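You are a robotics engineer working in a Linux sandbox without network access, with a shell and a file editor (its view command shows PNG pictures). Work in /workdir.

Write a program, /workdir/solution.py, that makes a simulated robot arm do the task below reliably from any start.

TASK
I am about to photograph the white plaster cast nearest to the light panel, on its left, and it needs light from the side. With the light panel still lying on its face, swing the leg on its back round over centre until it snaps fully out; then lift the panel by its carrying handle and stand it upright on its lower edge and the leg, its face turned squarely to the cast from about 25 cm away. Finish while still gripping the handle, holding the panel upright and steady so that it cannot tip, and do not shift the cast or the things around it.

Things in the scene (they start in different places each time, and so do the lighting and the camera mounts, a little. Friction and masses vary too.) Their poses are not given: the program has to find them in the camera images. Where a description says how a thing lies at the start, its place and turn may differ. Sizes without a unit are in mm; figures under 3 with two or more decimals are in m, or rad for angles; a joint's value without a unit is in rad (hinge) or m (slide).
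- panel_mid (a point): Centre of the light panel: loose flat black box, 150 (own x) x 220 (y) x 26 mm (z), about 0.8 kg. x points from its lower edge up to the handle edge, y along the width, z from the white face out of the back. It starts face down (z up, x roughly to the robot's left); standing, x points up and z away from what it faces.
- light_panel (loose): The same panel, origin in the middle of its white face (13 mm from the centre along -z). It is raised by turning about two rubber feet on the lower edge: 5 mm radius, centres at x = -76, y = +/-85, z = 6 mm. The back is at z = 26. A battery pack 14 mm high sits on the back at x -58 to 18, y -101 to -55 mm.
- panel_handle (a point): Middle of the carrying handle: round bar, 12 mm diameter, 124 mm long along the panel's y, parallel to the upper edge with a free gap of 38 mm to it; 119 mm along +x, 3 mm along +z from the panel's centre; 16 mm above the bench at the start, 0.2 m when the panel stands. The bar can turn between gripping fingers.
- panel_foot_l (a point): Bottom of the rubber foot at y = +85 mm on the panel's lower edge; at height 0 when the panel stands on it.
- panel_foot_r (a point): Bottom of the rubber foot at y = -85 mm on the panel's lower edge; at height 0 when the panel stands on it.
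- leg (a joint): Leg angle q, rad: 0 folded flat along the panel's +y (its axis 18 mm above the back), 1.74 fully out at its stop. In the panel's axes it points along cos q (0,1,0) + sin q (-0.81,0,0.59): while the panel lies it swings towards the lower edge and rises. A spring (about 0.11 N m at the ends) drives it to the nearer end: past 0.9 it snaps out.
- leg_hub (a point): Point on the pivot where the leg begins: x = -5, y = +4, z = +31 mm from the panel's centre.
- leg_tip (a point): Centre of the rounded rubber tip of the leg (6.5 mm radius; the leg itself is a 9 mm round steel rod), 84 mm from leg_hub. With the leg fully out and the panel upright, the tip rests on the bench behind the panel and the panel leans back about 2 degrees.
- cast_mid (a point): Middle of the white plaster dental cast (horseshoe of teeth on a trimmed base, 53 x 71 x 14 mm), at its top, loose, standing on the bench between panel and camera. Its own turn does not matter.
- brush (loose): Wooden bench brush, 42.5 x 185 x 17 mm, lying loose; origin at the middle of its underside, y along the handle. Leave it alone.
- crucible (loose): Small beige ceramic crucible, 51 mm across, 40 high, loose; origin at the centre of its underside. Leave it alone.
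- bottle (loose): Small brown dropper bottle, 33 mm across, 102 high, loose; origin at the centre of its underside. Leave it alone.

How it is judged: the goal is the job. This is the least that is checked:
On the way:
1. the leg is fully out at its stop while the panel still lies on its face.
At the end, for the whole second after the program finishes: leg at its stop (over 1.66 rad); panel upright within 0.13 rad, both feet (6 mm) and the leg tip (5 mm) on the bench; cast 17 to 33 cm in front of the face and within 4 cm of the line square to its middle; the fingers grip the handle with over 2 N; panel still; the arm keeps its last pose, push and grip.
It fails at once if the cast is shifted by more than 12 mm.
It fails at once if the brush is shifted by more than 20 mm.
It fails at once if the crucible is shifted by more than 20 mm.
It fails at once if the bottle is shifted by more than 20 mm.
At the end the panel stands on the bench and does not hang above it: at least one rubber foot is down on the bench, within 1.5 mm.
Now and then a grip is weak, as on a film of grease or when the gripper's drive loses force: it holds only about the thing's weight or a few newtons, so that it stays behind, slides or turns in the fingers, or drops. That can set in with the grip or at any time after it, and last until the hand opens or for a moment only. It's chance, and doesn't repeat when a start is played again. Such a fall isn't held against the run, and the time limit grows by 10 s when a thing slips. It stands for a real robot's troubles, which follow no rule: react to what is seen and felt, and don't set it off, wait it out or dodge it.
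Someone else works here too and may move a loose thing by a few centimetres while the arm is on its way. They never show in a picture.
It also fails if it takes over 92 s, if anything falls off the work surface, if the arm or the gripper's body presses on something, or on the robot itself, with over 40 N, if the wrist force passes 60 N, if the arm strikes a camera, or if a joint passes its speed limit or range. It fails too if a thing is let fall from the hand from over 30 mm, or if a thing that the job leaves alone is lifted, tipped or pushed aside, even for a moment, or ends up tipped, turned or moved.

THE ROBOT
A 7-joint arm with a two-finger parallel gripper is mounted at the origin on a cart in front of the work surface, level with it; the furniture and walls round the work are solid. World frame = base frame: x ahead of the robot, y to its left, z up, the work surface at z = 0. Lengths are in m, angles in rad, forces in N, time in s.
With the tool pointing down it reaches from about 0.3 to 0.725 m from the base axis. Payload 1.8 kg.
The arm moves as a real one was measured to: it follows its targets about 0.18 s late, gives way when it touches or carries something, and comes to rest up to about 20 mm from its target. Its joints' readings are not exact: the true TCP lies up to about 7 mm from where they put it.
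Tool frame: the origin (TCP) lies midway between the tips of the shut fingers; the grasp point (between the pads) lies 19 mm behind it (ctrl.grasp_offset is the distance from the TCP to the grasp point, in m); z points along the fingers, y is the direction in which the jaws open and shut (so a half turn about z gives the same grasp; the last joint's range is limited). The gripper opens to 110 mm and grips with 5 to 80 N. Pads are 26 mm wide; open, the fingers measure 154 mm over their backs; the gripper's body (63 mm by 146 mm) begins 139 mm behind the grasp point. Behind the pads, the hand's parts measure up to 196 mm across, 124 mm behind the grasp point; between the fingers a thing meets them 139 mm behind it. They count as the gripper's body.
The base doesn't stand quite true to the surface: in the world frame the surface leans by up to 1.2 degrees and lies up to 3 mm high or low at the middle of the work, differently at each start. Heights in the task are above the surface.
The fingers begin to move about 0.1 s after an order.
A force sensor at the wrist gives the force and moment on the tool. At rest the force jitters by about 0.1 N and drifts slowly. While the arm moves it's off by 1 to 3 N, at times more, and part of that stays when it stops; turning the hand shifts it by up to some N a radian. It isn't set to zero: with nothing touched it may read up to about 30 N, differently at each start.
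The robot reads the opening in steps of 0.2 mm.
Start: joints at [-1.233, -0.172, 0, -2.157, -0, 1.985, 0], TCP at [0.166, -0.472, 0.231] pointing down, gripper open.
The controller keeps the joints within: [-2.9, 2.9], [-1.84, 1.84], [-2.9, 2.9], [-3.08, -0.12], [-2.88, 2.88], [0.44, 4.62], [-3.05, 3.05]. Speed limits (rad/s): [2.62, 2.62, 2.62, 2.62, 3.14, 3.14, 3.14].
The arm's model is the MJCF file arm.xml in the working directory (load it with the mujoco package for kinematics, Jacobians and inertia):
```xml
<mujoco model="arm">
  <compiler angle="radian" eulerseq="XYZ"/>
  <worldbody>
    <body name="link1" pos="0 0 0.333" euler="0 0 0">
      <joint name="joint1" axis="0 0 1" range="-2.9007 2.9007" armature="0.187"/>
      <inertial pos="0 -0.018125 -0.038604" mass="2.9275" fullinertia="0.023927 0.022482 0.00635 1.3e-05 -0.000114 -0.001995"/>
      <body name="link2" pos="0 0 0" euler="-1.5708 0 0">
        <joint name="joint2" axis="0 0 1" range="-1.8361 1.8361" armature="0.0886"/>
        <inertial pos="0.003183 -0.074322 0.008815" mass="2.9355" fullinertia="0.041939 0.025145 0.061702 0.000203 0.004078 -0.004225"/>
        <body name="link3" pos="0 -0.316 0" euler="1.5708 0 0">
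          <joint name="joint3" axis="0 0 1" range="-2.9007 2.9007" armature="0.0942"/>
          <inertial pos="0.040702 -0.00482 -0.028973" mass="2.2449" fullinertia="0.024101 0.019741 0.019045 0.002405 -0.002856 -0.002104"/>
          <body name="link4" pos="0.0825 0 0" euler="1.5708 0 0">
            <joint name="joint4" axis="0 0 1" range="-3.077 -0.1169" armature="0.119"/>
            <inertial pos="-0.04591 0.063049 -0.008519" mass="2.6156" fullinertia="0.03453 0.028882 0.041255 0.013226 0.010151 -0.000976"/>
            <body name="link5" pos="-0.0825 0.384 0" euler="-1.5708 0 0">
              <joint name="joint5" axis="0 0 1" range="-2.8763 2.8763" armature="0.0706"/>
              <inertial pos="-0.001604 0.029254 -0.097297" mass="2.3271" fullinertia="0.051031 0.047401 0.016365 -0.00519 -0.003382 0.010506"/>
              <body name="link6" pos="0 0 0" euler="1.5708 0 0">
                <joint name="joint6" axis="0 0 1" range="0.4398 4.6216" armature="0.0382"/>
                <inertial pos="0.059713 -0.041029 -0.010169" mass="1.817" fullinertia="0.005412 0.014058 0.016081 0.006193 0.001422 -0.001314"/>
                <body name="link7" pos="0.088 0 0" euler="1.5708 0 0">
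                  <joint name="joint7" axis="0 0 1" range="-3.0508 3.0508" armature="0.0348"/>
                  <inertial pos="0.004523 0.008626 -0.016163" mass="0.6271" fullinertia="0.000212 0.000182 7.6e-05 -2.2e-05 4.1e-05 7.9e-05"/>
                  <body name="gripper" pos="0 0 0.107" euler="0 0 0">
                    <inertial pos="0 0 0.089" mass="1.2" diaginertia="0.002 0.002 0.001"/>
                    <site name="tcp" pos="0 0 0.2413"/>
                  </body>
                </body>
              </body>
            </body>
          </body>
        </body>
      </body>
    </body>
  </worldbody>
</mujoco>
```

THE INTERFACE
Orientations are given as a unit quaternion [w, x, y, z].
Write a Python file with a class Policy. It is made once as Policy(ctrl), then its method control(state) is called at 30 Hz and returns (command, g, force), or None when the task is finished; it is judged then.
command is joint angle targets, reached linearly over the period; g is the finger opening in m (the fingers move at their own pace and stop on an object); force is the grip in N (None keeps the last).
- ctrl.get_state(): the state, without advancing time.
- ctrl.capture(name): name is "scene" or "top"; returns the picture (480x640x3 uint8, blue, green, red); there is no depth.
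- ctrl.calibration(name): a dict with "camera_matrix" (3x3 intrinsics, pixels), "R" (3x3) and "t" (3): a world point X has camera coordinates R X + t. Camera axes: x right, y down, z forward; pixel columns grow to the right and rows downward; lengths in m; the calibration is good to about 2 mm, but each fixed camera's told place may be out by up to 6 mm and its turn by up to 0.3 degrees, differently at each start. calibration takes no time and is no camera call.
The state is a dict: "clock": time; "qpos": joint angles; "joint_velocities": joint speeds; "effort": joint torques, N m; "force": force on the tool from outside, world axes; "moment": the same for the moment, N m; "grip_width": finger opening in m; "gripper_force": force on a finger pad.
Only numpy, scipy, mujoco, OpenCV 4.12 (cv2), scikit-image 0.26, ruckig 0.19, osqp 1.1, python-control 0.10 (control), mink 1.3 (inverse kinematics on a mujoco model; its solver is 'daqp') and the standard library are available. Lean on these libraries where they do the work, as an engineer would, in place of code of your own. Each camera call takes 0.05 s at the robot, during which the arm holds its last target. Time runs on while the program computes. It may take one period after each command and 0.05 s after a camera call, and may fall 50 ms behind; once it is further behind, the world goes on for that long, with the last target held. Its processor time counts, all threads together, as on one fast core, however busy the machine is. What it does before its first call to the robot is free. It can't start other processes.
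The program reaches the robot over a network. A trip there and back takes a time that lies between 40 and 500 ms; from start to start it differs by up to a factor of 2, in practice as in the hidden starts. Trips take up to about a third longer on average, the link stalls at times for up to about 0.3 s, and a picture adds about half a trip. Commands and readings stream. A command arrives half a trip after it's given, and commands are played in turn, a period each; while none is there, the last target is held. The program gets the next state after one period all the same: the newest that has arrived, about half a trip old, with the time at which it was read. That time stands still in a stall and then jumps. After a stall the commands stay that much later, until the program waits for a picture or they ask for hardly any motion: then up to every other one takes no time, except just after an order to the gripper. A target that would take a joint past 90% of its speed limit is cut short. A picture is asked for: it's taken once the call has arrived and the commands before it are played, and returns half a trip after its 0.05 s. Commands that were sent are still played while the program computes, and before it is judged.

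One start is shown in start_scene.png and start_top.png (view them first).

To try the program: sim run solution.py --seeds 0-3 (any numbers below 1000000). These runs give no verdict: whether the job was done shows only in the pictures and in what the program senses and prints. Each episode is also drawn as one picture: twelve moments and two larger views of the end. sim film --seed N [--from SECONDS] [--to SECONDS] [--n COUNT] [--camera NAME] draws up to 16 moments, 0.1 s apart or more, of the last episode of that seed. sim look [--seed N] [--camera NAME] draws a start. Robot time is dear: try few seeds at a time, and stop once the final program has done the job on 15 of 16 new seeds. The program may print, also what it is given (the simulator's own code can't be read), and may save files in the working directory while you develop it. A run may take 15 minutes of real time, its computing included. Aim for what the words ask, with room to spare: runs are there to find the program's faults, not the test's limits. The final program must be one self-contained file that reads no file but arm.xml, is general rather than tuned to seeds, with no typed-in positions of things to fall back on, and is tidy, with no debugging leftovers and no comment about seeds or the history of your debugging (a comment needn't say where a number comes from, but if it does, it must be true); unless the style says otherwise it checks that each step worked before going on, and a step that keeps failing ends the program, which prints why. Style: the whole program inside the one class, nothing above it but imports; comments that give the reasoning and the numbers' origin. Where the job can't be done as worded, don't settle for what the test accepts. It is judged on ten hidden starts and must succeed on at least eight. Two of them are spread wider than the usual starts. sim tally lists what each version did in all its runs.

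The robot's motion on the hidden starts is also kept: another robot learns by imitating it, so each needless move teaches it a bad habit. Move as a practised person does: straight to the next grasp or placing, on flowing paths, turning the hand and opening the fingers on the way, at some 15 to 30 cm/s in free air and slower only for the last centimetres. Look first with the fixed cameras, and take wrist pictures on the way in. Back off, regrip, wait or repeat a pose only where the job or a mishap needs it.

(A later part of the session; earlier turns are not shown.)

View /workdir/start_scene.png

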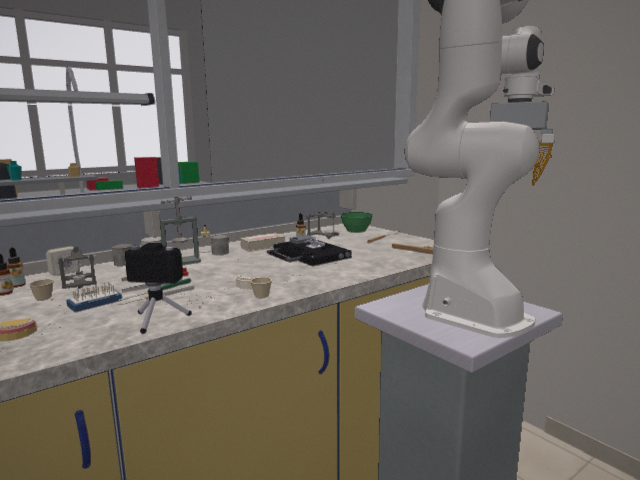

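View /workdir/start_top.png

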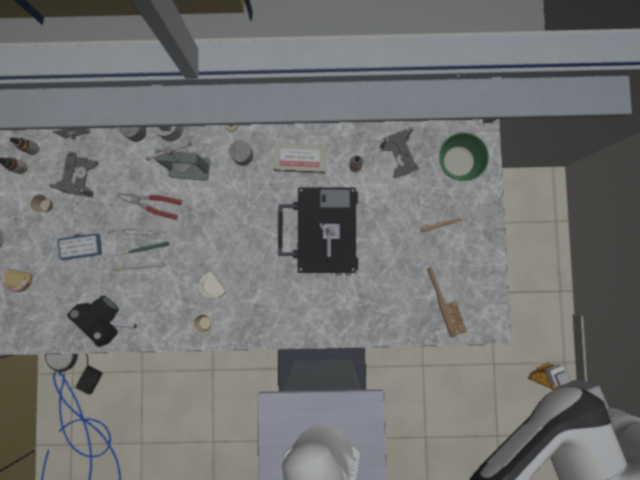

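```bash
cd /workdir; cat > solution.py <<'E'
import cv2
import mujoco
import numpy as np
from scipy.ndimage import map_coordinates
from scipy.optimize import least_squares
from scipy.spatial.transform import Rotation


class Policy:
    """Swings out the light panel's leg and stands the panel up, facing the plaster cast.

    The hand points down throughout. Its shut fingertips sweep the leg over centre; it then takes
    the handle, raises the panel about its feet, carries it just above the bench, sets it on its
    feet and leans it back until the leg is felt to bear.

    Points on the panel are given in its own frame (origin in the middle of the face). A panel
    pose is (x, y, yaw) of that frame with the panel lying; `tilt` raises it about its feet.
    The steps of the job are generators that yield one joint target per control period.
    """

    DT = 1 / 30
    TRIES = 4

    # The panel, from the task's description.
    HALF_X, HALF_Y, THICK = 0.075, 0.110, 0.026
    HANDLE = np.array([0.119, 0.0, 0.016])
    FEET = np.array([-0.076, 0.0, 0.006])
    FOOT_RADIUS = 0.005
    HUB = np.array([-0.005, 0.004, 0.044])
    LEG_LENGTH, LEG_OUT = 0.084, 1.74
    WEIGHT = 0.8 * 9.81
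    STANDING = np.radians(91.7)     # tilt at which the feet and the leg tip are level
    DISTANCE = 0.25

    # The panel is carried leaning forward. The leg tip is then some 17 mm above the feet, so it
    # stays clear of a brush lying behind the panel, and the feet always land first.
    CARRIED = np.radians(80)
    CARRY_HEIGHT = 0.018
    OPENING = 0.044                 # puts the inner fingertip in the middle of the handle's gap
    BAR_DEPTH = 0.014               # bar behind the fingertips, which stop 2 mm above the bench
    TURNING_GRIP = 18.0             # light enough for the bar to turn without the feet skidding
    CARRYING_GRIP = 35.0
    PRESS = 8.0                     # downward push that seats the feet and the leg

    # The arm's impedance and joint friction, fitted to its torque readings in free air.
    JOINT_STIFFNESS = np.diag([40.0, 30, 50, 25, 35, 25, 10])
    JOINT_DAMPING = np.diag([4.0, 6, 5, 5, 3, 2, 1])
    FLANGE_STIFFNESS = np.diag([400.0] * 3 + [15.0] * 3)
    FLANGE_DAMPING = np.diag([37.0] * 3 + [2.0] * 3)
    FRICTION = np.array([0.71, 0.95, 0.70, 0.70, 0.88, 0.72, 0.32])
    TORQUE_BIAS = np.array([-0.2, -1.0, -0.2, 0.79, 0.0, 0.07, -0.02])

    # Balls (link, centre, radius) that cover the arm in a picture.
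    ARM_BALLS = [("link4", (0, 0, 0), 0.11), ("link4", (-0.08, 0.1, 0), 0.08),
                 ("link5", (0, 0, -0.22), 0.075), ("link5", (0, 0.05, -0.15), 0.07),
                 ("link5", (0, 0.08, -0.08), 0.05), ("link5", (0, 0.075, 0), 0.07),
                 ("link6", (0, 0, 0), 0.065), ("link7", (0, 0, -0.04), 0.065),
                 ("link7", (0, 0, 0.04), 0.06), ("link7", (0.035, 0.035, 0.085), 0.05),
                 ("gripper", (0, 0.04, 0.05), 0.05), ("gripper", (0, -0.04, 0.05), 0.05),
                 ("gripper", (0, 0, 0.13), 0.055), ("gripper", (0, 0, 0.205), 0.04)]

    # Map of the bench within reach: rows run along world x, columns along world y.
    MAP_CORNER = np.array([0.15, -0.55])
    MAP_SHAPE = (350, 600)
    CELL = 0.002

    class Stop(Exception):
        """The job cannot go on; the message says why."""

    def __init__(self, ctrl):
        cv2.setNumThreads(1)
        self.ctrl = ctrl
        self.model = mujoco.MjModel.from_xml_path("arm.xml")
        self.data = mujoco.MjData(self.model)
        self.outline, self.outward = self.panel_outline()
        self.templates = [(yaw, self.panel_template(yaw)) for yaw in np.radians(np.arange(10, 171, 4))]
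        rows, columns = np.indices(self.MAP_SHAPE, sparse=True)
        self.map_x, self.map_y = self.MAP_CORNER[0] + rows * self.CELL, self.MAP_CORNER[1] + columns * self.CELL
        self.cameras = {name: ctrl.calibration(name) for name in ("top", "scene")}
        self.bench = 0.0            # height of the bench as the arm reads it, refined by touch
        self.cast = None
        self.clutter = np.zeros(self.MAP_SHAPE, bool)
        self.wrenches = []
        self.steps = self.job()

    def control(self, state):
        self.sense(state)
        try:
            return next(self.steps)
        except StopIteration:
            return None
        except self.Stop as why:
            print(f"Stopped: {why}.")
            return None

    # ------------------------------------------------------------------ the job

    def job(self):
        self.q = np.array(self.state["qpos"])
        self.qd, self.sliding = np.zeros(7), np.zeros(7)
        axes = self.kinematics(self.q)[1]
        self.aim = self.way(self.tcp, np.arctan2(axes[1, 0], axes[0, 0]) + np.pi / 2, self.state["grip_width"])
        for _ in range(self.TRIES):
            panel = self.look()
            if panel is not None and self.cast is not None:
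                break
        else:
            raise self.Stop(f"the {'panel' if panel is None else 'cast'} is not to be seen")
        yield from self.swing_leg(panel)

        for _ in range(self.TRIES):
            yield from self.take_handle()
            if (yield from self.stand_up()):
                print("Done: the panel stands on its feet and leg, facing the cast, and the handle is held.")
                return
            print("The panel slipped from the fingers and is not standing; taking it up again.")
        raise self.Stop("the panel keeps slipping from the fingers")

    def swing_leg(self, panel):
        """Put the shut fingertips down beside the folded leg and sweep it over centre."""
        beside = np.array([0.028, 0.074, self.THICK])   # room for the fingertips and 15 mm of error
        hover = self.place(panel, beside + [0, 0, 0.05])
        via = hover + 0.25 * (self.aim[:3] - hover) + [0, 0, 0.03]
        yield from self.glide([(self.way(via, panel[2]), 0.28), (self.way(hover, panel[2]), 0.22)])
        self.look_again()

        # The leg lies only 18 mm above the back, so the back's height is found by touch.
        def touching():
            return self.wrench()[0, 2] > 5

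        path = [(self.way_at(beside + [0, 0, 0.012]), 0.12), (self.way_at(beside - [0, 0, 0.016]), 0.028)]
        touched = (yield from self.glide(path, touching)) or (yield from self.hold(1.2, touching))
        if not touched or self.tcp[2] > self.THICK + 0.016:
            print("The fingertips did not come down on the panel's back.")
            yield from self.glide([(self.way_at(beside + [0, 0, 0.05]), 0.12)])
            return
        self.bench = self.tcp[2] - self.THICK

        # The fingers' corner follows the leg 60 mm from its hub, reaching 12 mm below its axis,
        # to well past the 0.9 rad at which the spring takes over.
        path = [(self.way_at(beside + [0, 0, 0.005]), 0.1)]
        path += [(self.way_at(self.leg_point(angle, 0.06) + [0.012, 0.01, -0.012]), 0.08)
                 for angle in np.linspace(0, 1.35, 12)]
        path.append((self.way_at([-0.03, 0.035, 0.085]), 0.12))
        yield from self.glide(path + self.path_to_handle(path[-1][0]))

    def path_to_handle(self, start):
        """Arch over the panel to just above the handle, opening the fingers on the way."""
        end = self.way_at(self.HANDLE + [0, 0, 0.04], opening=self.OPENING)
        via = (start + end) / 2
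        via[2] += 0.08 * np.linalg.norm(end[:2] - start[:2])
        return [(via, 0.22), (end, 0.2)]

    def take_handle(self):
        """Make sure that the leg is out, then grip the handle of the lying panel."""
        shift = 0.0
        for _ in range(self.TRIES):
            path = self.path_to_handle(self.aim)
            if not np.allclose(path[-1][0], self.aim):
                yield from self.glide(path)
            self.look_again()
            if not self.leg_is_out():
                trouble = "the leg is not out"
                print("The leg is not out; sweeping it again.")
                yield from self.swing_leg(self.panel)
                continue
            tips = self.HANDLE + [shift, 0, -self.BAR_DEPTH]
            yield from self.glide([(self.way_at(tips + [0, 0, 0.036], opening=self.OPENING), 0.12),
                                   (self.way_at(tips, opening=self.OPENING), 0.055)])
            held = yield from self.close_on_bar()
            height = self.tcp[2] - self.bench
            if held and height < 0.008:
                # The jaws have centred on the bar, which places it better than the camera can.
                along = self.panel_axes(self.panel[2])[:, 0]
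                self.panel[:2] += along[:2] * (along @ (self.tcp - self.place(self.panel, self.HANDLE)))
                return
            trouble = "the fingers do not get round the handle"
            print("The fingers did not get round the handle; trying again.")
            if height > 0.014:
                # A fingertip came down on the panel (26 mm high) or on the bar (22 mm).
                shift = -shift or (0.01 if height > 0.024 else -0.01)
            else:
                self.bench += np.clip(height - 0.002, -0.004, 0.004)
            yield from self.glide([(self.way(self.aim[:3], self.aim[3], self.OPENING), 0.1)])
        raise self.Stop(f"{trouble} after {self.TRIES} tries")

    def close_on_bar(self):
        yield from self.glide([(self.way(self.aim[:3], self.aim[3]), 0.1)], blend=0.2)
        yield from self.hold(1.5, lambda: self.state["grip_width"] < 0.013)
        yield from self.hold(0.15)
        return not self.lost() and self.state["grip_width"] < 0.016

    def lost(self):
        """The soft pads read about 7 mm on the 12 mm bar, and next to nothing without it."""
        return self.state["grip_width"] < 0.003

    def stand_up(self):
        """Raise the gripped panel and stand it before the cast. False if it fell on its face."""
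        # The hand bears about half the weight at first and works against the bar's friction. The
        # arc runs 4 degrees beyond the carrying tilt because its end is rounded into the lift.
        path = [(self.way_held(self.panel, share * (self.CARRIED + np.radians(4)),
                               lift=4.5 - 2 * share, push=1.2 * share), 0.17) for share in np.linspace(0.03, 1, 24)]
        tilt = self.CARRIED
        for _ in range(self.TRIES):
            seated = yield from self.set_down(path, tilt)
            if not seated and not (yield from self.regrip()):
                return False
            self.look(standing=True)
            if not self.grip_is_firm() and not (yield from self.regrip()):
                return False
            ahead, aside, _ = (np.r_[self.cast, 0] - self.place(self.panel, [0, 0, 0], self.STANDING)) \
                @ self.panel_axes(self.panel[2])
            print(f"The cast is {ahead * 100:.1f} cm in front of the face, {abs(aside) * 100:.1f} cm off its axis.")
            if abs(ahead - self.DISTANCE) < 0.05 and abs(aside) < 0.018:
                return True
            path, tilt = [], self.STANDING
        raise self.Stop("the panel will not stand square to the cast")

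    def set_down(self, path, tilt):
        """Go on from `path`: lift the panel, carry it to its place and stand it there."""
        start, goal = self.panel, self.choose_place()
        for pose, speed in ((start, 0.08), (goal, 0.17)):
            way = self.way_held(pose, tilt, grip=self.CARRYING_GRIP, lift=self.WEIGHT)
            way[2] += self.CARRY_HEIGHT
            path = path + [(way, speed)]
        path += [(self.way_held(goal, tilt, grip=self.CARRYING_GRIP, lift=self.WEIGHT), 0.04),
                 (self.way_held(goal, tilt, lift=-self.PRESS), 0.04)]
        yield from self.glide(path, self.lost)
        if self.lost():
            # The feet are where they started unless the hand had already got to the top of the arc.
            if self.tcp[2] > self.way_held(start, self.CARRIED)[2]:
                self.panel = self.pose_in_hand(tilt)
            return False
        self.panel = goal
        return (yield from self.lean_back())

    def lean_back(self):
        """Lean the panel back on its feet until the leg bears, and hold it there."""
        back, across = -self.panel_axes(self.panel[2])[:, 0], self.panel_axes(self.panel[2])[:, 1]

        # Pressed down, the panel would need about 2 N m at the wrist to tip over its leg, but
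        # under 1 N m to turn on its feet. The moment reads much more quietly than the force.
        def stopped():
            return self.lost() or -self.wrench()[1] @ across > 1.35

        near = self.way_held(self.panel, self.STANDING, lift=-self.PRESS)
        beyond = near.copy()
        beyond[:3] += 0.05 * back
        felt = yield from self.glide([(beyond, 0.03)], stopped)
        if self.lost():
            return False
        self.panel = self.pose_in_hand(self.STANDING)
        # A slight push towards the leg shares the load between it and the feet.
        yield from self.glide([(self.way(self.tcp, self.aim[3], lift=-self.PRESS, push=1.5), 0.1)], blend=0.3)
        return felt

    def pose_in_hand(self, tilt):
        """Pose of the panel whose handle is in the fingers at this tilt."""
        axes = self.kinematics(self.state["qpos"])[1]
        pose = np.array([0, 0, np.arctan2(-axes[1, 1], -axes[0, 1])])
        pose[:2] = (self.tcp - self.place(pose, self.HANDLE, tilt))[:2]
        return pose

    def grip_is_firm(self):
        """The bar is squeezed well within the pads, and the bench is felt to bear the push."""
        depth = self.place(self.panel, self.HANDLE, self.STANDING)[2] - self.tcp[2]
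        return (not self.lost() and 0.004 < depth < 0.03 and self.wrench()[0, 2] > 2
                and self.state["gripper_force"] > self.TURNING_GRIP / 2)

    def regrip(self):
        """Take a fresh grip on a panel that is still upright. False if it has fallen."""
        for _ in range(self.TRIES):
            path = [(self.way(self.tcp, self.aim[3], self.OPENING), 0.1)]
            if self.lost():
                yield from self.hold(0.4)   # about as long as the panel takes to topple
                if not self.find_standing_panel():
                    return False
                above = self.way_held(self.panel, self.STANDING, opening=0.07)
                above[2] += 0.035
                clear = above.copy()
                clear[:2] = self.aim[:2]
                path = [(clear, 0.12), (above, 0.15)]
            print("The grip on the upright panel is not firm; taking a fresh one.")
            down = self.way_held(self.panel, self.STANDING, opening=path[-1][0][4])
            down[2] -= 0.003
            yield from self.glide(path + [(down, 0.06)])
            if (yield from self.close_on_bar()):
                yield from self.glide([(self.way(self.tcp, self.aim[3], lift=-self.PRESS), 0.05)], blend=0.3)
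                if (yield from self.lean_back()):
                    yield from self.hold(0.8)
                    if self.grip_is_firm():
                        return True
        raise self.Stop("the upright panel cannot be held firmly on its feet and leg")

    # ------------------------------------------------------------------ geometry

    @staticmethod
    def panel_axes(yaw, tilt=0.0):
        c, s, ct, st = np.cos(yaw), np.sin(yaw), np.cos(tilt), np.sin(tilt)
        return np.array([[c * ct, -s, -c * st], [s * ct, c, -s * st], [st, 0, ct]])

    def place(self, pose, points, tilt=0.0):
        """World positions of points on the panel."""
        feet = np.r_[pose[:2], self.bench] + self.panel_axes(pose[2]) @ self.FEET
        if tilt > 0:
            feet[2] = self.bench + self.FOOT_RADIUS
        return feet + (np.asarray(points) - self.FEET) @ self.panel_axes(pose[2], tilt).T

    def leg_point(self, angle, radius):
        return self.HUB + np.multiply.outer(radius, [-0.81 * np.sin(angle), np.cos(angle), 0.59 * np.sin(angle)])

    def choose_place(self):
        """The pose facing the cast that takes the least carrying and keeps clear of other things."""
        room = cv2.distanceTransform((~self.clutter).astype(np.uint8), cv2.DIST_L2, 5) * self.CELL

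        def clearance(points):
            return map_coordinates(room, ((points[:, :2] - self.MAP_CORNER) / self.CELL).T, order=1).min()

        body = [(-self.HALF_X, y, z) for y in np.linspace(-0.115, 0.115, 13) for z in (-0.01, 0.035)]
        whole = np.vstack([body, self.leg_point(self.LEG_OUT, [0.04, self.LEG_LENGTH])])
        beam = [(0, 0, -ahead) for ahead in np.linspace(0.03, 0.16, 7)]
        feet = self.place(self.panel, self.FEET)
        bearing = np.arctan2(self.cast[1] - feet[1], self.cast[0] - feet[0])
        options = []
        for yaw in bearing + np.radians(np.arange(-42, 43, 3)):
            for distance in self.DISTANCE + np.array([0, -0.02, 0.02]):
                pose = np.array([0, 0, yaw])
                pose[:2] = self.cast - self.place(pose, [0, 0, -distance], self.STANDING)[:2]
                centre = self.place(pose, self.FEET)
                there = clearance(self.place(pose, whole, self.STANDING))
                if there < 0.012 or not 0.34 < np.hypot(*centre[:2]) < 0.68:
                    continue
                carried = np.linspace(self.place(self.panel, body, self.STANDING), self.place(pose, body, self.STANDING), 9)
                on_the_way = clearance(carried[1:].reshape(-1, 3))
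                shade = clearance(self.place(pose, beam, self.STANDING))
                cost = (np.linalg.norm(centre - feet) + 0.05 * abs(yaw - self.panel[2]) + 3 * abs(distance - self.DISTANCE)
                        + 10 * (max(0.035 - there, 0) + max(0.035 - on_the_way, 0)) + max(0.03 - shade, 0))
                options.append((cost, pose))
        if not options:
            raise self.Stop("there is no free place for the panel in front of the cast")
        return min(options, key=lambda option: option[0])[1]

    # ------------------------------------------------------------------ the arm

    def kinematics(self, q):
        self.data.qpos[:] = q
        mujoco.mj_fwdPosition(self.model, self.data)
        return self.data.site_xpos[0].copy(), self.data.site_xmat[0].reshape(3, 3).copy()

    def sense(self, state):
        self.state = state
        self.tcp, self.tool_axes = self.kinematics(state["qpos"])
        self.wrenches = self.wrenches[-2:] + [np.array([state["force"], state["moment"]]) @ self.tool_axes]

    def wrench(self):
        """Rows: force and moment in world axes. The zero is kept in tool axes as it turns with the hand."""
        return (np.median(self.wrenches, axis=0) - self.wrench_zero) @ self.tool_axes.T

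    def way(self, position, yaw, opening=0.0, grip=TURNING_GRIP, lift=0.0, push=0.0):
        """A waypoint. The jaws open along `yaw`; the hand bears `lift` upwards and `push` against `yaw`."""
        return np.r_[position, yaw, opening, grip, lift, push]

    def way_at(self, point, **hand):
        """Waypoint with the fingertips at a point of the lying panel."""
        return self.way(self.place(self.panel, point), self.panel[2], **hand)

    def way_held(self, pose, tilt, **hand):
        """Waypoint with the fingers on the handle of the tilted panel."""
        return self.way(self.place(pose, self.HANDLE, tilt) - [0, 0, self.BAR_DEPTH], pose[2], **hand)

    def command(self, aim):
        """The command that brings the hand to the waypoint `aim` within this period."""
        want = self.panel_axes(aim[3]) @ np.array([[0, -1, 0], [-1, 0, 0], [0, 0, -1]])
        opening, grip, lift, push = aim[4:]
        q, tool, flange = self.q.copy(), np.zeros((6, 7)), np.zeros((6, 7))
        used = [0, 1, 3, 4, 5, 6]       # the third joint stays put, which keeps the elbow up
        for _ in range(3):
            position, axes = self.kinematics(q)
            mujoco.mj_jacSite(self.model, self.data, tool[:3], tool[3:], 0)
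            error = np.r_[aim[:3] - position, Rotation.from_matrix(want @ axes.T).as_rotvec()]
            jacobian = tool[:, used]
            q[used] += np.linalg.solve(jacobian.T @ jacobian + 1e-4 * np.eye(6), jacobian.T @ error)
            q = np.clip(q, self.model.jnt_range[:, 0] + 0.1, self.model.jnt_range[:, 1] - 0.1)

        # The arm is a soft spring and the link is too slow for feedback, so the target is set
        # ahead by the stretch that inertia, damping, friction and the load call for.
        qd, inertial = (q - self.q) / self.DT, np.zeros(7)
        mujoco.mj_mulM(self.model, self.data, inertial, np.clip((qd - self.qd) / self.DT, -4, 4))
        mujoco.mj_jacBody(self.model, self.data, flange[:3], flange[3:], self.model.body("gripper").id)
        self.sliding += 0.5 * (np.tanh(qd / 0.005) - self.sliding)
        load = [-push * np.cos(aim[3]), -push * np.sin(aim[3]), lift]
        torque = (inertial + (self.JOINT_DAMPING + flange.T @ self.FLANGE_DAMPING @ flange) @ qd
                  + self.FRICTION * self.sliding + self.TORQUE_BIAS + tool[:3].T @ load)
        self.q, self.qd, self.aim = q, qd, aim
        stretch = np.linalg.solve(self.JOINT_STIFFNESS + flange.T @ self.FLANGE_STIFFNESS @ flange, torque)
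        return q + stretch, round(float(opening), 4), round(float(grip), 1)

    def glide(self, path, until=None, blend=0.5):
        """Flow through (waypoint, speed) pairs, rounded over `blend` seconds. True if `until` cut it short."""
        ways = np.array([self.aim] + [way for way, _ in path])
        steps = np.diff(ways, axis=0)
        rates = [0.9, 0.15, 100, 40, 40]    # per second: yaw, opening, grip, lift, push
        spans = np.maximum(np.linalg.norm(steps[:, :3], axis=1) / [speed for _, speed in path],
                           (np.abs(steps[:, 3:]) / rates).max(axis=1))
        knots = np.r_[0, np.cumsum(spans + 1e-6)]
        window = np.hanning(round(blend / self.DT) + 2)[1:-1]
        times = np.arange(2 - len(window), knots[-1] / self.DT + len(window)) * self.DT
        aims = [np.convolve(np.interp(times, knots, column), window / window.sum(), "valid") for column in ways.T]
        for aim in np.transpose(aims):
            if until and until():
                return True
            yield self.command(aim)
        return False

    def hold(self, seconds, until=None):
        for _ in range(round(seconds / self.DT)):
            if until and until():
                return True
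            yield self.command(self.aim)
        return False

    # ------------------------------------------------------------------ the cameras

    def project(self, name, points):
        """Pixels and depths of world points."""
        camera = self.cameras[name]
        seen = (points @ np.transpose(camera["R"]) + camera["t"]) @ np.transpose(camera["camera_matrix"])
        return seen[..., :2] / seen[..., 2:], seen[..., 2]

    def sample(self, name, image, points):
        pixels = self.project(name, points)[0]
        return map_coordinates(image, [pixels[..., 1], pixels[..., 0]], order=1, mode="nearest")

    def arm_mask(self):
        mask = np.zeros((480, 640), np.float32)
        self.kinematics(self.q)
        for body, centre, radius in self.ARM_BALLS:
            link = self.data.body(body)
            pixel, depth = self.project("top", link.xpos + link.xmat.reshape(3, 3) @ centre)
            size = radius * self.cameras["top"]["camera_matrix"][0][0] / depth
            cv2.circle(mask, (round(pixel[0]), round(pixel[1])), round(size), 1.0, -1)
        return mask

    def bench_map(self, image, height):
        """The top picture laid onto the map, true for things at this height."""
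        camera = self.cameras["top"]
        plane = np.array([[0, self.CELL, self.MAP_CORNER[0]], [self.CELL, 0, self.MAP_CORNER[1]], [0, 0, height]])
        warp = camera["camera_matrix"] @ (camera["R"] @ plane + np.outer(camera["t"], [0, 0, 1]))
        return cv2.warpPerspective(image, warp, self.MAP_SHAPE[::-1], flags=cv2.INTER_LINEAR | cv2.WARP_INVERSE_MAP,
                                   borderMode=cv2.BORDER_REPLICATE)

    def look(self, standing=False):
        """Take a top picture and update the cast and the clutter. Returns the panel's pose or None."""
        image = self.ctrl.capture("top").astype(np.float32) + 1
        self.wrenches = []
        self.sense(self.ctrl.get_state())
        self.arm = self.arm_mask()
        hidden = self.bench_map(self.arm, 0.01) > 0

        # Colours are taken relative to the marble, which fills most of the map, so the lighting drops out.
        image /= np.median(self.bench_map(image, 0.01)[::4, ::4][~hidden[::4, ::4]], axis=0)
        self.grey = cv2.cvtColor(image, cv2.COLOR_BGR2GRAY)
        pose = self.panel if standing else self.find_lying_panel()
        if pose is None:
            return None
        colour = np.log(self.bench_map(image, 0.01))
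        light = cv2.cvtColor(colour, cv2.COLOR_BGR2GRAY)
        warm = cv2.GaussianBlur(colour[..., 2] - colour[..., 0], (0, 0), 1)
        marble = ((np.abs(light) < 0.3) & (np.abs(warm) < 0.08) & ~hidden).astype(np.float32)
        weight = cv2.blur(marble, (91, 91)) + 0.01
        light -= cv2.blur(light * marble, (91, 91)) / weight
        warm -= cv2.blur(warm * marble, (91, 91)) / weight
        self.find_cast(light, warm, hidden, pose)

        if not standing:
            things = ((light < -0.33) | (np.abs(warm) > 0.07)).astype(np.uint8)
            things = cv2.morphologyEx(things, cv2.MORPH_OPEN, np.ones((3, 3)))
            self.clutter[~hidden] = things[~hidden]
            # The panel is no obstacle to itself; the margin takes in its knobs, its leg and the blur.
            x, y = self.map_x - pose[0], self.map_y - pose[1]
            along, across = x * np.cos(pose[2]) + y * np.sin(pose[2]), y * np.cos(pose[2]) - x * np.sin(pose[2])
            self.clutter[(along > -0.095) & (along < 0.137) & (np.abs(across) < 0.125)] = False
            self.clutter[(along > -0.108) & (along < 0) & (np.abs(across + 0.012) < 0.025)] = False
        return pose

    def look_again(self):
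        """With the hand hovering free: find the lying panel, which may have moved, and zero the force sensor."""
        for _ in range(self.TRIES):
            pose = self.look()
            if pose is not None:
                self.panel, self.wrench_zero = pose, self.wrenches[-1]
                return
            # Draw the arm back a little, in case it hides too much.
            back = self.aim.copy()
            back[:3] = np.r_[0.92 * back[:2], max(back[2], 0.13)]
            yield from self.glide([(back, 0.15)])
        raise self.Stop("the panel is not to be seen lying on its face")

    def panel_outline(self):
        """Points and outward normals on the lying panel's edges, leaving out the feet and the handle's brackets."""
        points, normals = [], []
        x, y, bar = self.HALF_X, self.HALF_Y, self.HANDLE[0]
        for side in (-1, 1):
            for start, end, normal, height in [
                    ((-0.068, side * y), (0.068, side * y), (0, side), self.THICK),
                    ((-x, side * 0.003), (-x, side * 0.063), (-1, 0), self.THICK),
                    ((x, side * 0.003), (x, side * 0.045), (1, 0), self.THICK),
                    ((x, side * 0.08), (x, side * 0.104), (1, 0), self.THICK),
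                    ((bar + side * 0.006, -0.045), (bar + side * 0.006, 0.045), (side, 0), self.HANDLE[2])]:
                for point in np.linspace(start, end, round(np.linalg.norm(np.subtract(end, start)) / 0.006) + 1):
                    points.append([*point, height])
                    normals.append([*normal, 0])
        return np.array(points), np.array(normals)

    def panel_template(self, yaw):
        """Dark just inside the outline and bright just outside, on a map of half the resolution."""
        template = np.zeros((75, 75), np.float32)
        for sign in (-1, 1):
            spots = (self.outline + sign * 0.005 * self.outward) @ self.panel_axes(yaw).T
            cells = np.rint(spots[:, :2] / (2 * self.CELL)).astype(int) + len(template) // 2
            np.add.at(template, tuple(cells.T), sign / len(spots))
        return template

    def find_lying_panel(self):
        """Search the whole map for the outline, then fit the part of it that the arm does not hide."""
        tone = np.clip((self.grey - 0.65) / 0.2, -1, 1) * (1 - self.arm)
        coarse = cv2.resize(self.bench_map(tone, self.THICK), None, fx=0.5, fy=0.5, interpolation=cv2.INTER_AREA)
        (_, corner), yaw = max((cv2.minMaxLoc(cv2.matchTemplate(coarse, template, cv2.TM_CCORR))[1::2], yaw)
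                               for yaw, template in self.templates)
        cell = np.array(corner[::-1]) + len(self.templates[0][1]) // 2
        pose = np.r_[self.MAP_CORNER + (2 * cell + 0.5) * self.CELL, yaw]

        def contrast(trial, reach):
            outer, inner = (self.sample("top", self.grey, self.place(trial, self.outline + offset * self.outward))
                            for offset in (reach, -reach))
            return (outer - inner)[seen]

        seen = self.sample("top", self.arm, self.place(pose, self.outline)) == 0
        if seen.sum() < 25:
            return None
        for reach in (0.005, 0.003):
            pose = least_squares(lambda trial: 1 - contrast(trial, reach), pose, x_scale=[1, 1, 10], max_nfev=12).x
        return pose if np.mean(contrast(pose, 0.004) > 0.2) > 0.8 else None

    def leg_is_out(self):
        """The steel rod shows as a bright line on the black back, either folded or at its stop."""
        def ridge(angle, across):
            rod = self.leg_point(angle, np.linspace(0.038, 0.06, 6))
            lines = rod + np.multiply.outer(np.arange(-7, 8) * 0.002, across)[:, None]
            points = self.place(self.panel, lines)
            profile = self.sample("top", self.grey, points).mean(axis=1)
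            return np.max(profile[5:-5] - np.maximum(profile[:-10], profile[10:]))

        return ridge(self.LEG_OUT, [0, 1, 0]) > max(ridge(0.0, [1, 0, 0]), 0.05)

    def find_cast(self, light, warm, hidden, pose):
        """The cast is a patch a little brighter and warmer than the marble round it, with an unveined middle."""
        plaster = np.clip(light, -0.2, 0.2) + 1.5 * np.clip(warm, 0, 0.08)
        plaster[(light < -0.3) | (np.abs(warm) > 0.3)] = -0.2
        plaster[hidden] = 0
        radius = np.hypot(*np.mgrid[-25:26, -25:26]) * self.CELL
        disc, ring = radius < 0.028, (radius > 0.04) & (radius < 0.05)
        patch = cv2.filter2D(plaster, -1, disc / disc.sum()) - cv2.filter2D(np.abs(plaster), -1, ring / ring.sum())
        veins = cv2.blur(cv2.magnitude(cv2.Sobel(light, -1, 1, 0), cv2.Sobel(light, -1, 0, 1)), (9, 9))
        veins /= np.median(veins[::4, ::4])
        veins[hidden | (light < -0.1)] = 1
        score = patch + 0.15 * np.clip(0.6 - cv2.erode(veins, np.ones((13, 13))), 0, 0.4)

        # At first it is sought on the panel's left; later only near where it was.
        centre, reach = (pose, 0.6) if self.cast is None else (self.cast, 0.09)
        allowed = (np.hypot(self.map_x - centre[0], self.map_y - centre[1]) < reach) & (self.map_y > pose[1])
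        row, column = np.unravel_index(np.argmax(np.where(allowed, score, -1)), score.shape)
        near = np.hypot(self.map_x - self.map_x[row, 0], self.map_y - self.map_y[0, column]) < 0.04
        self.dbg = (score[row, column], score[allowed & ~near].max(), patch[row, column], hidden[near].mean())
        if score[row, column] > 0.08 and hidden[near].mean() < 0.2:
            self.cast = np.array([self.map_x[row, 0], self.map_y[0, column]])

    def find_standing_panel(self):
        """Seek the pale face in its black frame, upright near the panel's last place, with the scene camera."""
        grey = np.log(cv2.cvtColor(self.ctrl.capture("scene"), cv2.COLOR_BGR2GRAY).astype(np.float32) + 10)
        self.sense(self.ctrl.get_state())
        shares = np.linspace(-0.85, 0.85, 9)
        rim = np.array([point for s in shares for side in (-1, 1) for point in ((side, s, 0), (s, side, 0))])
        frame, face = (rim * [self.HALF_X - inset, self.HALF_Y - inset, 0] for inset in (0.002, 0.013))

        # This camera looks nearly level: it tells a shift across its view, but hardly one along it.
        across = np.cross(self.cameras["scene"]["R"][2], [0, 0, 1])
        across /= np.linalg.norm(across)
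        shifts = np.array([side * across + [0, 0, up] for side in np.arange(-0.06, 0.061, 0.003)
                           for up in np.arange(-0.021, 0.022, 0.003)])
        fits = []
        for yaw in self.panel[2] + np.radians(np.arange(-15, 16, 3)):
            pose = np.r_[self.panel[:2], yaw]
            pose[:2] += (self.place(self.panel, self.FEET) - self.place(pose, self.FEET))[:2]
            pale, dark = (self.sample("scene", grey, self.place(pose, points, self.STANDING) + shifts[:, None])
                          for points in (face, frame))
            scores = np.clip((pale - dark) / 0.4, -1, 1).mean(axis=1)
            fits.append((scores.max(), shifts[scores.argmax()]))
        score, shift = max(fits, key=lambda fit: fit[0])
        self.dbg2 = (score, shift)
        if score > 0.7:
            self.panel[:2] += shift[:2]
        return score > 0.7
E
sed -i 's/^\( *\)self.look_again()/\1yield from self.look_again()/' solution.py
cat > dev/tv.py <<'E'
import sys,time,glob; sys.path[:0]=['.','dev']
from util import *; from solution import Policy
np.set_printoptions(precision=3,suppress=True)
q0=np.array([-1.233,-0.172,0,-2.157,0,1.985,0])
class C:
    def __init__(s,cal): s.cal=cal
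    def calibration(s,n): return s.cal[n]
    def capture(s,n): return s.im
    def get_state(s): return {'clock':0,'qpos':q0,'force':np.zeros(3),'moment':np.zeros(3)}
if __name__=='__main__':
  ds=[pickle.load(open(f'dev/data/s{i}.pkl','rb')) for i in range(8)]
  ds+=[dict(ds[0],top=cv2.imread(f)) for f in sorted(glob.glob('dev/looks/t*.png'))]
  o=[]
  for i,d in enumerate(ds):
    c=C({n:d[n+'_cal'] for n in('top','scene')}); c.im=d['top']
    p=Policy(c); p.q=q0; t=time.process_time(); p.panel=p.look(); t1=time.process_time()-t
    if p.panel is None or p.cast is None: print(i,'FAIL',p.panel,getattr(p,'dbg',0)); continue
    g=p.choose_place(); print(i,p.panel,p.cast,np.array(getattr(p,'dbg',0)),p.leg_is_out(),round(t1,2),round(time.process_time()-t-t1,2))
    im=p.bench_map(c.im,.01); im[...,2][p.clutter]=200
    px=lambda X:tuple(int(v) for v in ((X[:2]-p.MAP_CORNER)/p.CELL)[::-1])
    cv2.circle(im,px(p.cast),22,(0,255,0),1)
    P=p.place(g,[[0,-.11,0],[0,.11,0],p.leg_point(1.74,.084)],p.STANDING); cv2.polylines(im,[np.array([px(x) for x in P])],True,(255,255,0),2)
    o.append(cv2.resize(im[::-1,::-1][:320,70:540],None,fx=.68,fy=.68,interpolation=cv2.INTER_AREA))
  while len(o)%6:o.append(o[0]*0)
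  cv2.imwrite('/tmp/a.png',np.vstack([np.hstack(o[i:i+6]) for i in range(0,len(o),6)]))
E
python3 dev/tv.py
```

View /tmp/a.png

```text
0 [ 0.514 -0.128  1.274] [0.534 0.164] [0.151 0.09  0.091 0.   ] False 0.14 0.02
1 [ 0.546 -0.01   1.837] [0.584 0.278] [0.226 0.097 0.166 0.   ] False 0.13 0.02
2 [ 0.509 -0.112  1.323] [0.618 0.27 ] [0.234 0.098 0.174 0.   ] False 0.16 0.03
3 [ 0.505 -0.05   1.619] [0.372 0.214] [0.16  0.089 0.1   0.   ] False 0.14 0.03
4 [ 0.534 -0.114  1.314] [0.624 0.222] [0.239 0.083 0.179 0.   ] False 0.14 0.02
5 [ 0.519 -0.027  1.435] [0.41  0.138] [0.246 0.089 0.186 0.   ] False 0.13 0.03
6 [ 0.512 -0.124  1.497] [0.464 0.198] [0.245 0.097 0.185 0.   ] False 0.16 0.03
7 [ 0.49  -0.133  1.408] [0.516 0.316] [0.184 0.089 0.124 0.   ] False 0.16 0.03
8 [ 0.517 -0.076  1.292] [0.618 0.268] [0.275 0.119 0.215 0.   ] False 0.15 0.02
9 [ 0.532 -0.082  1.6  ] [0.49  0.194] [0.255 0.099 0.195 0.   ] False 0.14 0.02
10 [ 0.558 -0.085  1.479] [0.56  0.152] [0.156 0.103 0.096 0.   ] False 0.14 0.03
11 [ 0.48  -0.09   1.789] [0.628 0.19 ] [0.196 0.076 0.136 0.   ] False 0.15 0.03
12 [ 0.543 -0.125  1.357] [0.616 0.296] [0.117 0.068 0.057 0.   ] False 0.16 0.03
13 [ 0.587 -0.046  1.606] [0.564 0.164] [0.203 0.076 0.143 0.   ] False 0.16 0.03
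14 [ 0.541 -0.123  1.535] [0.468 0.156] [0.269 0.089 0.209 0.   ] False 0.14 0.02
15 [0.558 0.004 1.732] [0.444 0.17 ] [0.271 0.098 0.211 0.   ] False 0.15 0.03
16 [ 0.517 -0.145  1.459] [0.42  0.208] [0.25  0.103 0.19  0.   ] False 0.14 0.03
17 [ 0.538 -0.117  1.456] [0.616 0.196] [0.213 0.08  0.153 0.   ] False 0.15 0.03
18 [ 0.528 -0.136  1.549] [0.418 0.308] [0.152 0.077 0.092 0.   ] False 0.16 0.02
19 [ 0.539 -0.08   1.687] [0.59  0.264] [0.245 0.1   0.185 0.   ] False 0.15 0.03
20 [ 0.505 -0.102  1.298] [0.444 0.294] [0.249 0.077 0.189 0.   ] False 0.13 0.02
21 [ 0.523 -0.09   1.612] [0.46  0.292] [0.182 0.074 0.122 0.   ] False 0.16 0.03
22 [ 0.548 -0.058  1.683] [0.526 0.292] [0.212 0.079 0.152 0.   ] False 0.17 0.02
23 [ 0.515 -0.06   1.765] [0.46  0.336] [0.239 0.11  0.179 0.   ] False 0.18 0.03
24 [0.54  0.012 1.816] [0.518 0.244] [0.254 0.078 0.194 0.   ] False 0.15 0.03
25 [ 0.516 -0.085  1.459] [0.658 0.128] [0.188 0.081 0.128 0.   ] False 0.16 0.03
26 [0.534 0.021 1.384] [0.592 0.258] [0.261 0.088 0.201 0.   ] False 0.18 0.02
27 [ 0.545 -0.101  1.386] [0.56  0.192] [0.2   0.078 0.14  0.   ] False 0.18 0.03
28 [ 0.511 -0.125  1.674] [0.49  0.236] [0.208 0.075 0.148 0.   ] False 0.18 0.02
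29 [ 0.523 -0.091  1.624] [0.548 0.22 ] [0.147 0.076 0.087 0.   ] False 0.17 0.03
30 [ 0.53  -0.088  1.421] [0.454 0.348] [0.213 0.081 0.153 0.   ] False 0.17 0.03
31 [ 0.529 -0.116  1.364] [0.6  0.33] [0.15  0.082 0.09  0.   ] False 0.17 0.03
32 [ 0.488 -0.099  1.732] [0.43  0.278] [0.246 0.107 0.186 0.   ] False 0.14 0.02
33 [ 0.571 -0.068  1.361] [0.466 0.174] [0.228 0.083 0.168 0.   ] False 0.12 0.02
34 [ 0.574 -0.084  1.876] [0.536 0.196] [0.267 0.111 0.207 0.   ] False 0.13 0.01
35 [ 0.519 -0.071  1.819] [0.456 0.306] [0.244 0.075 0.184 0.   ] False 0.09 0.02
36 [ 0.591 -0.042  1.538] [0.15  0.144] [0.152 0.149 0.092 0.   ] False 0.1 0.01
37 [ 0.482 -0.152  1.781] [0.446 0.286] [0.254 0.122 0.194 0.   ] False 0.09 0.01
38 [ 0.524 -0.08   1.541] [0.65  0.192] [0.19  0.076 0.13  0.   ] False 0.08 0.02
39 [ 0.575 -0.097  1.34 ] [0.46 0.33] [0.255 0.091 0.195 0.   ] False 0.09 0.02
40 [ 0.526 -0.006  1.772] [0.582 0.34 ] [0.24  0.094 0.18  0.   ] False 0.09 0.02
41 [ 0.513 -0.133  1.637] [0.474 0.148] [0.277 0.108 0.217 0.   ] False 0.1 0.01
42 [ 0.489 -0.13   1.744] [0.416 0.222] [0.282 0.105 0.222 0.   ] False 0.09 0.01
43 [ 0.531 -0.044  1.842] [0.602 0.19 ] [0.201 0.102 0.141 0.   ] False 0.12 0.02
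44 [ 0.513 -0.093  1.463] [0.658 0.172] [0.249 0.094 0.189 0.   ] False 0.14 0.03
45 [ 0.539 -0.104  1.665] [0.436 0.244] [0.268 0.112 0.208 0.   ] False 0.14 0.03
46 [0.53  0.008 1.824] [0.494 0.254] [0.148 0.085 0.088 0.   ] False 0.15 0.02
47 [ 0.525 -0.124  1.288] [0.67  0.224] [0.21  0.092 0.15  0.   ] False 0.14 0.02
```

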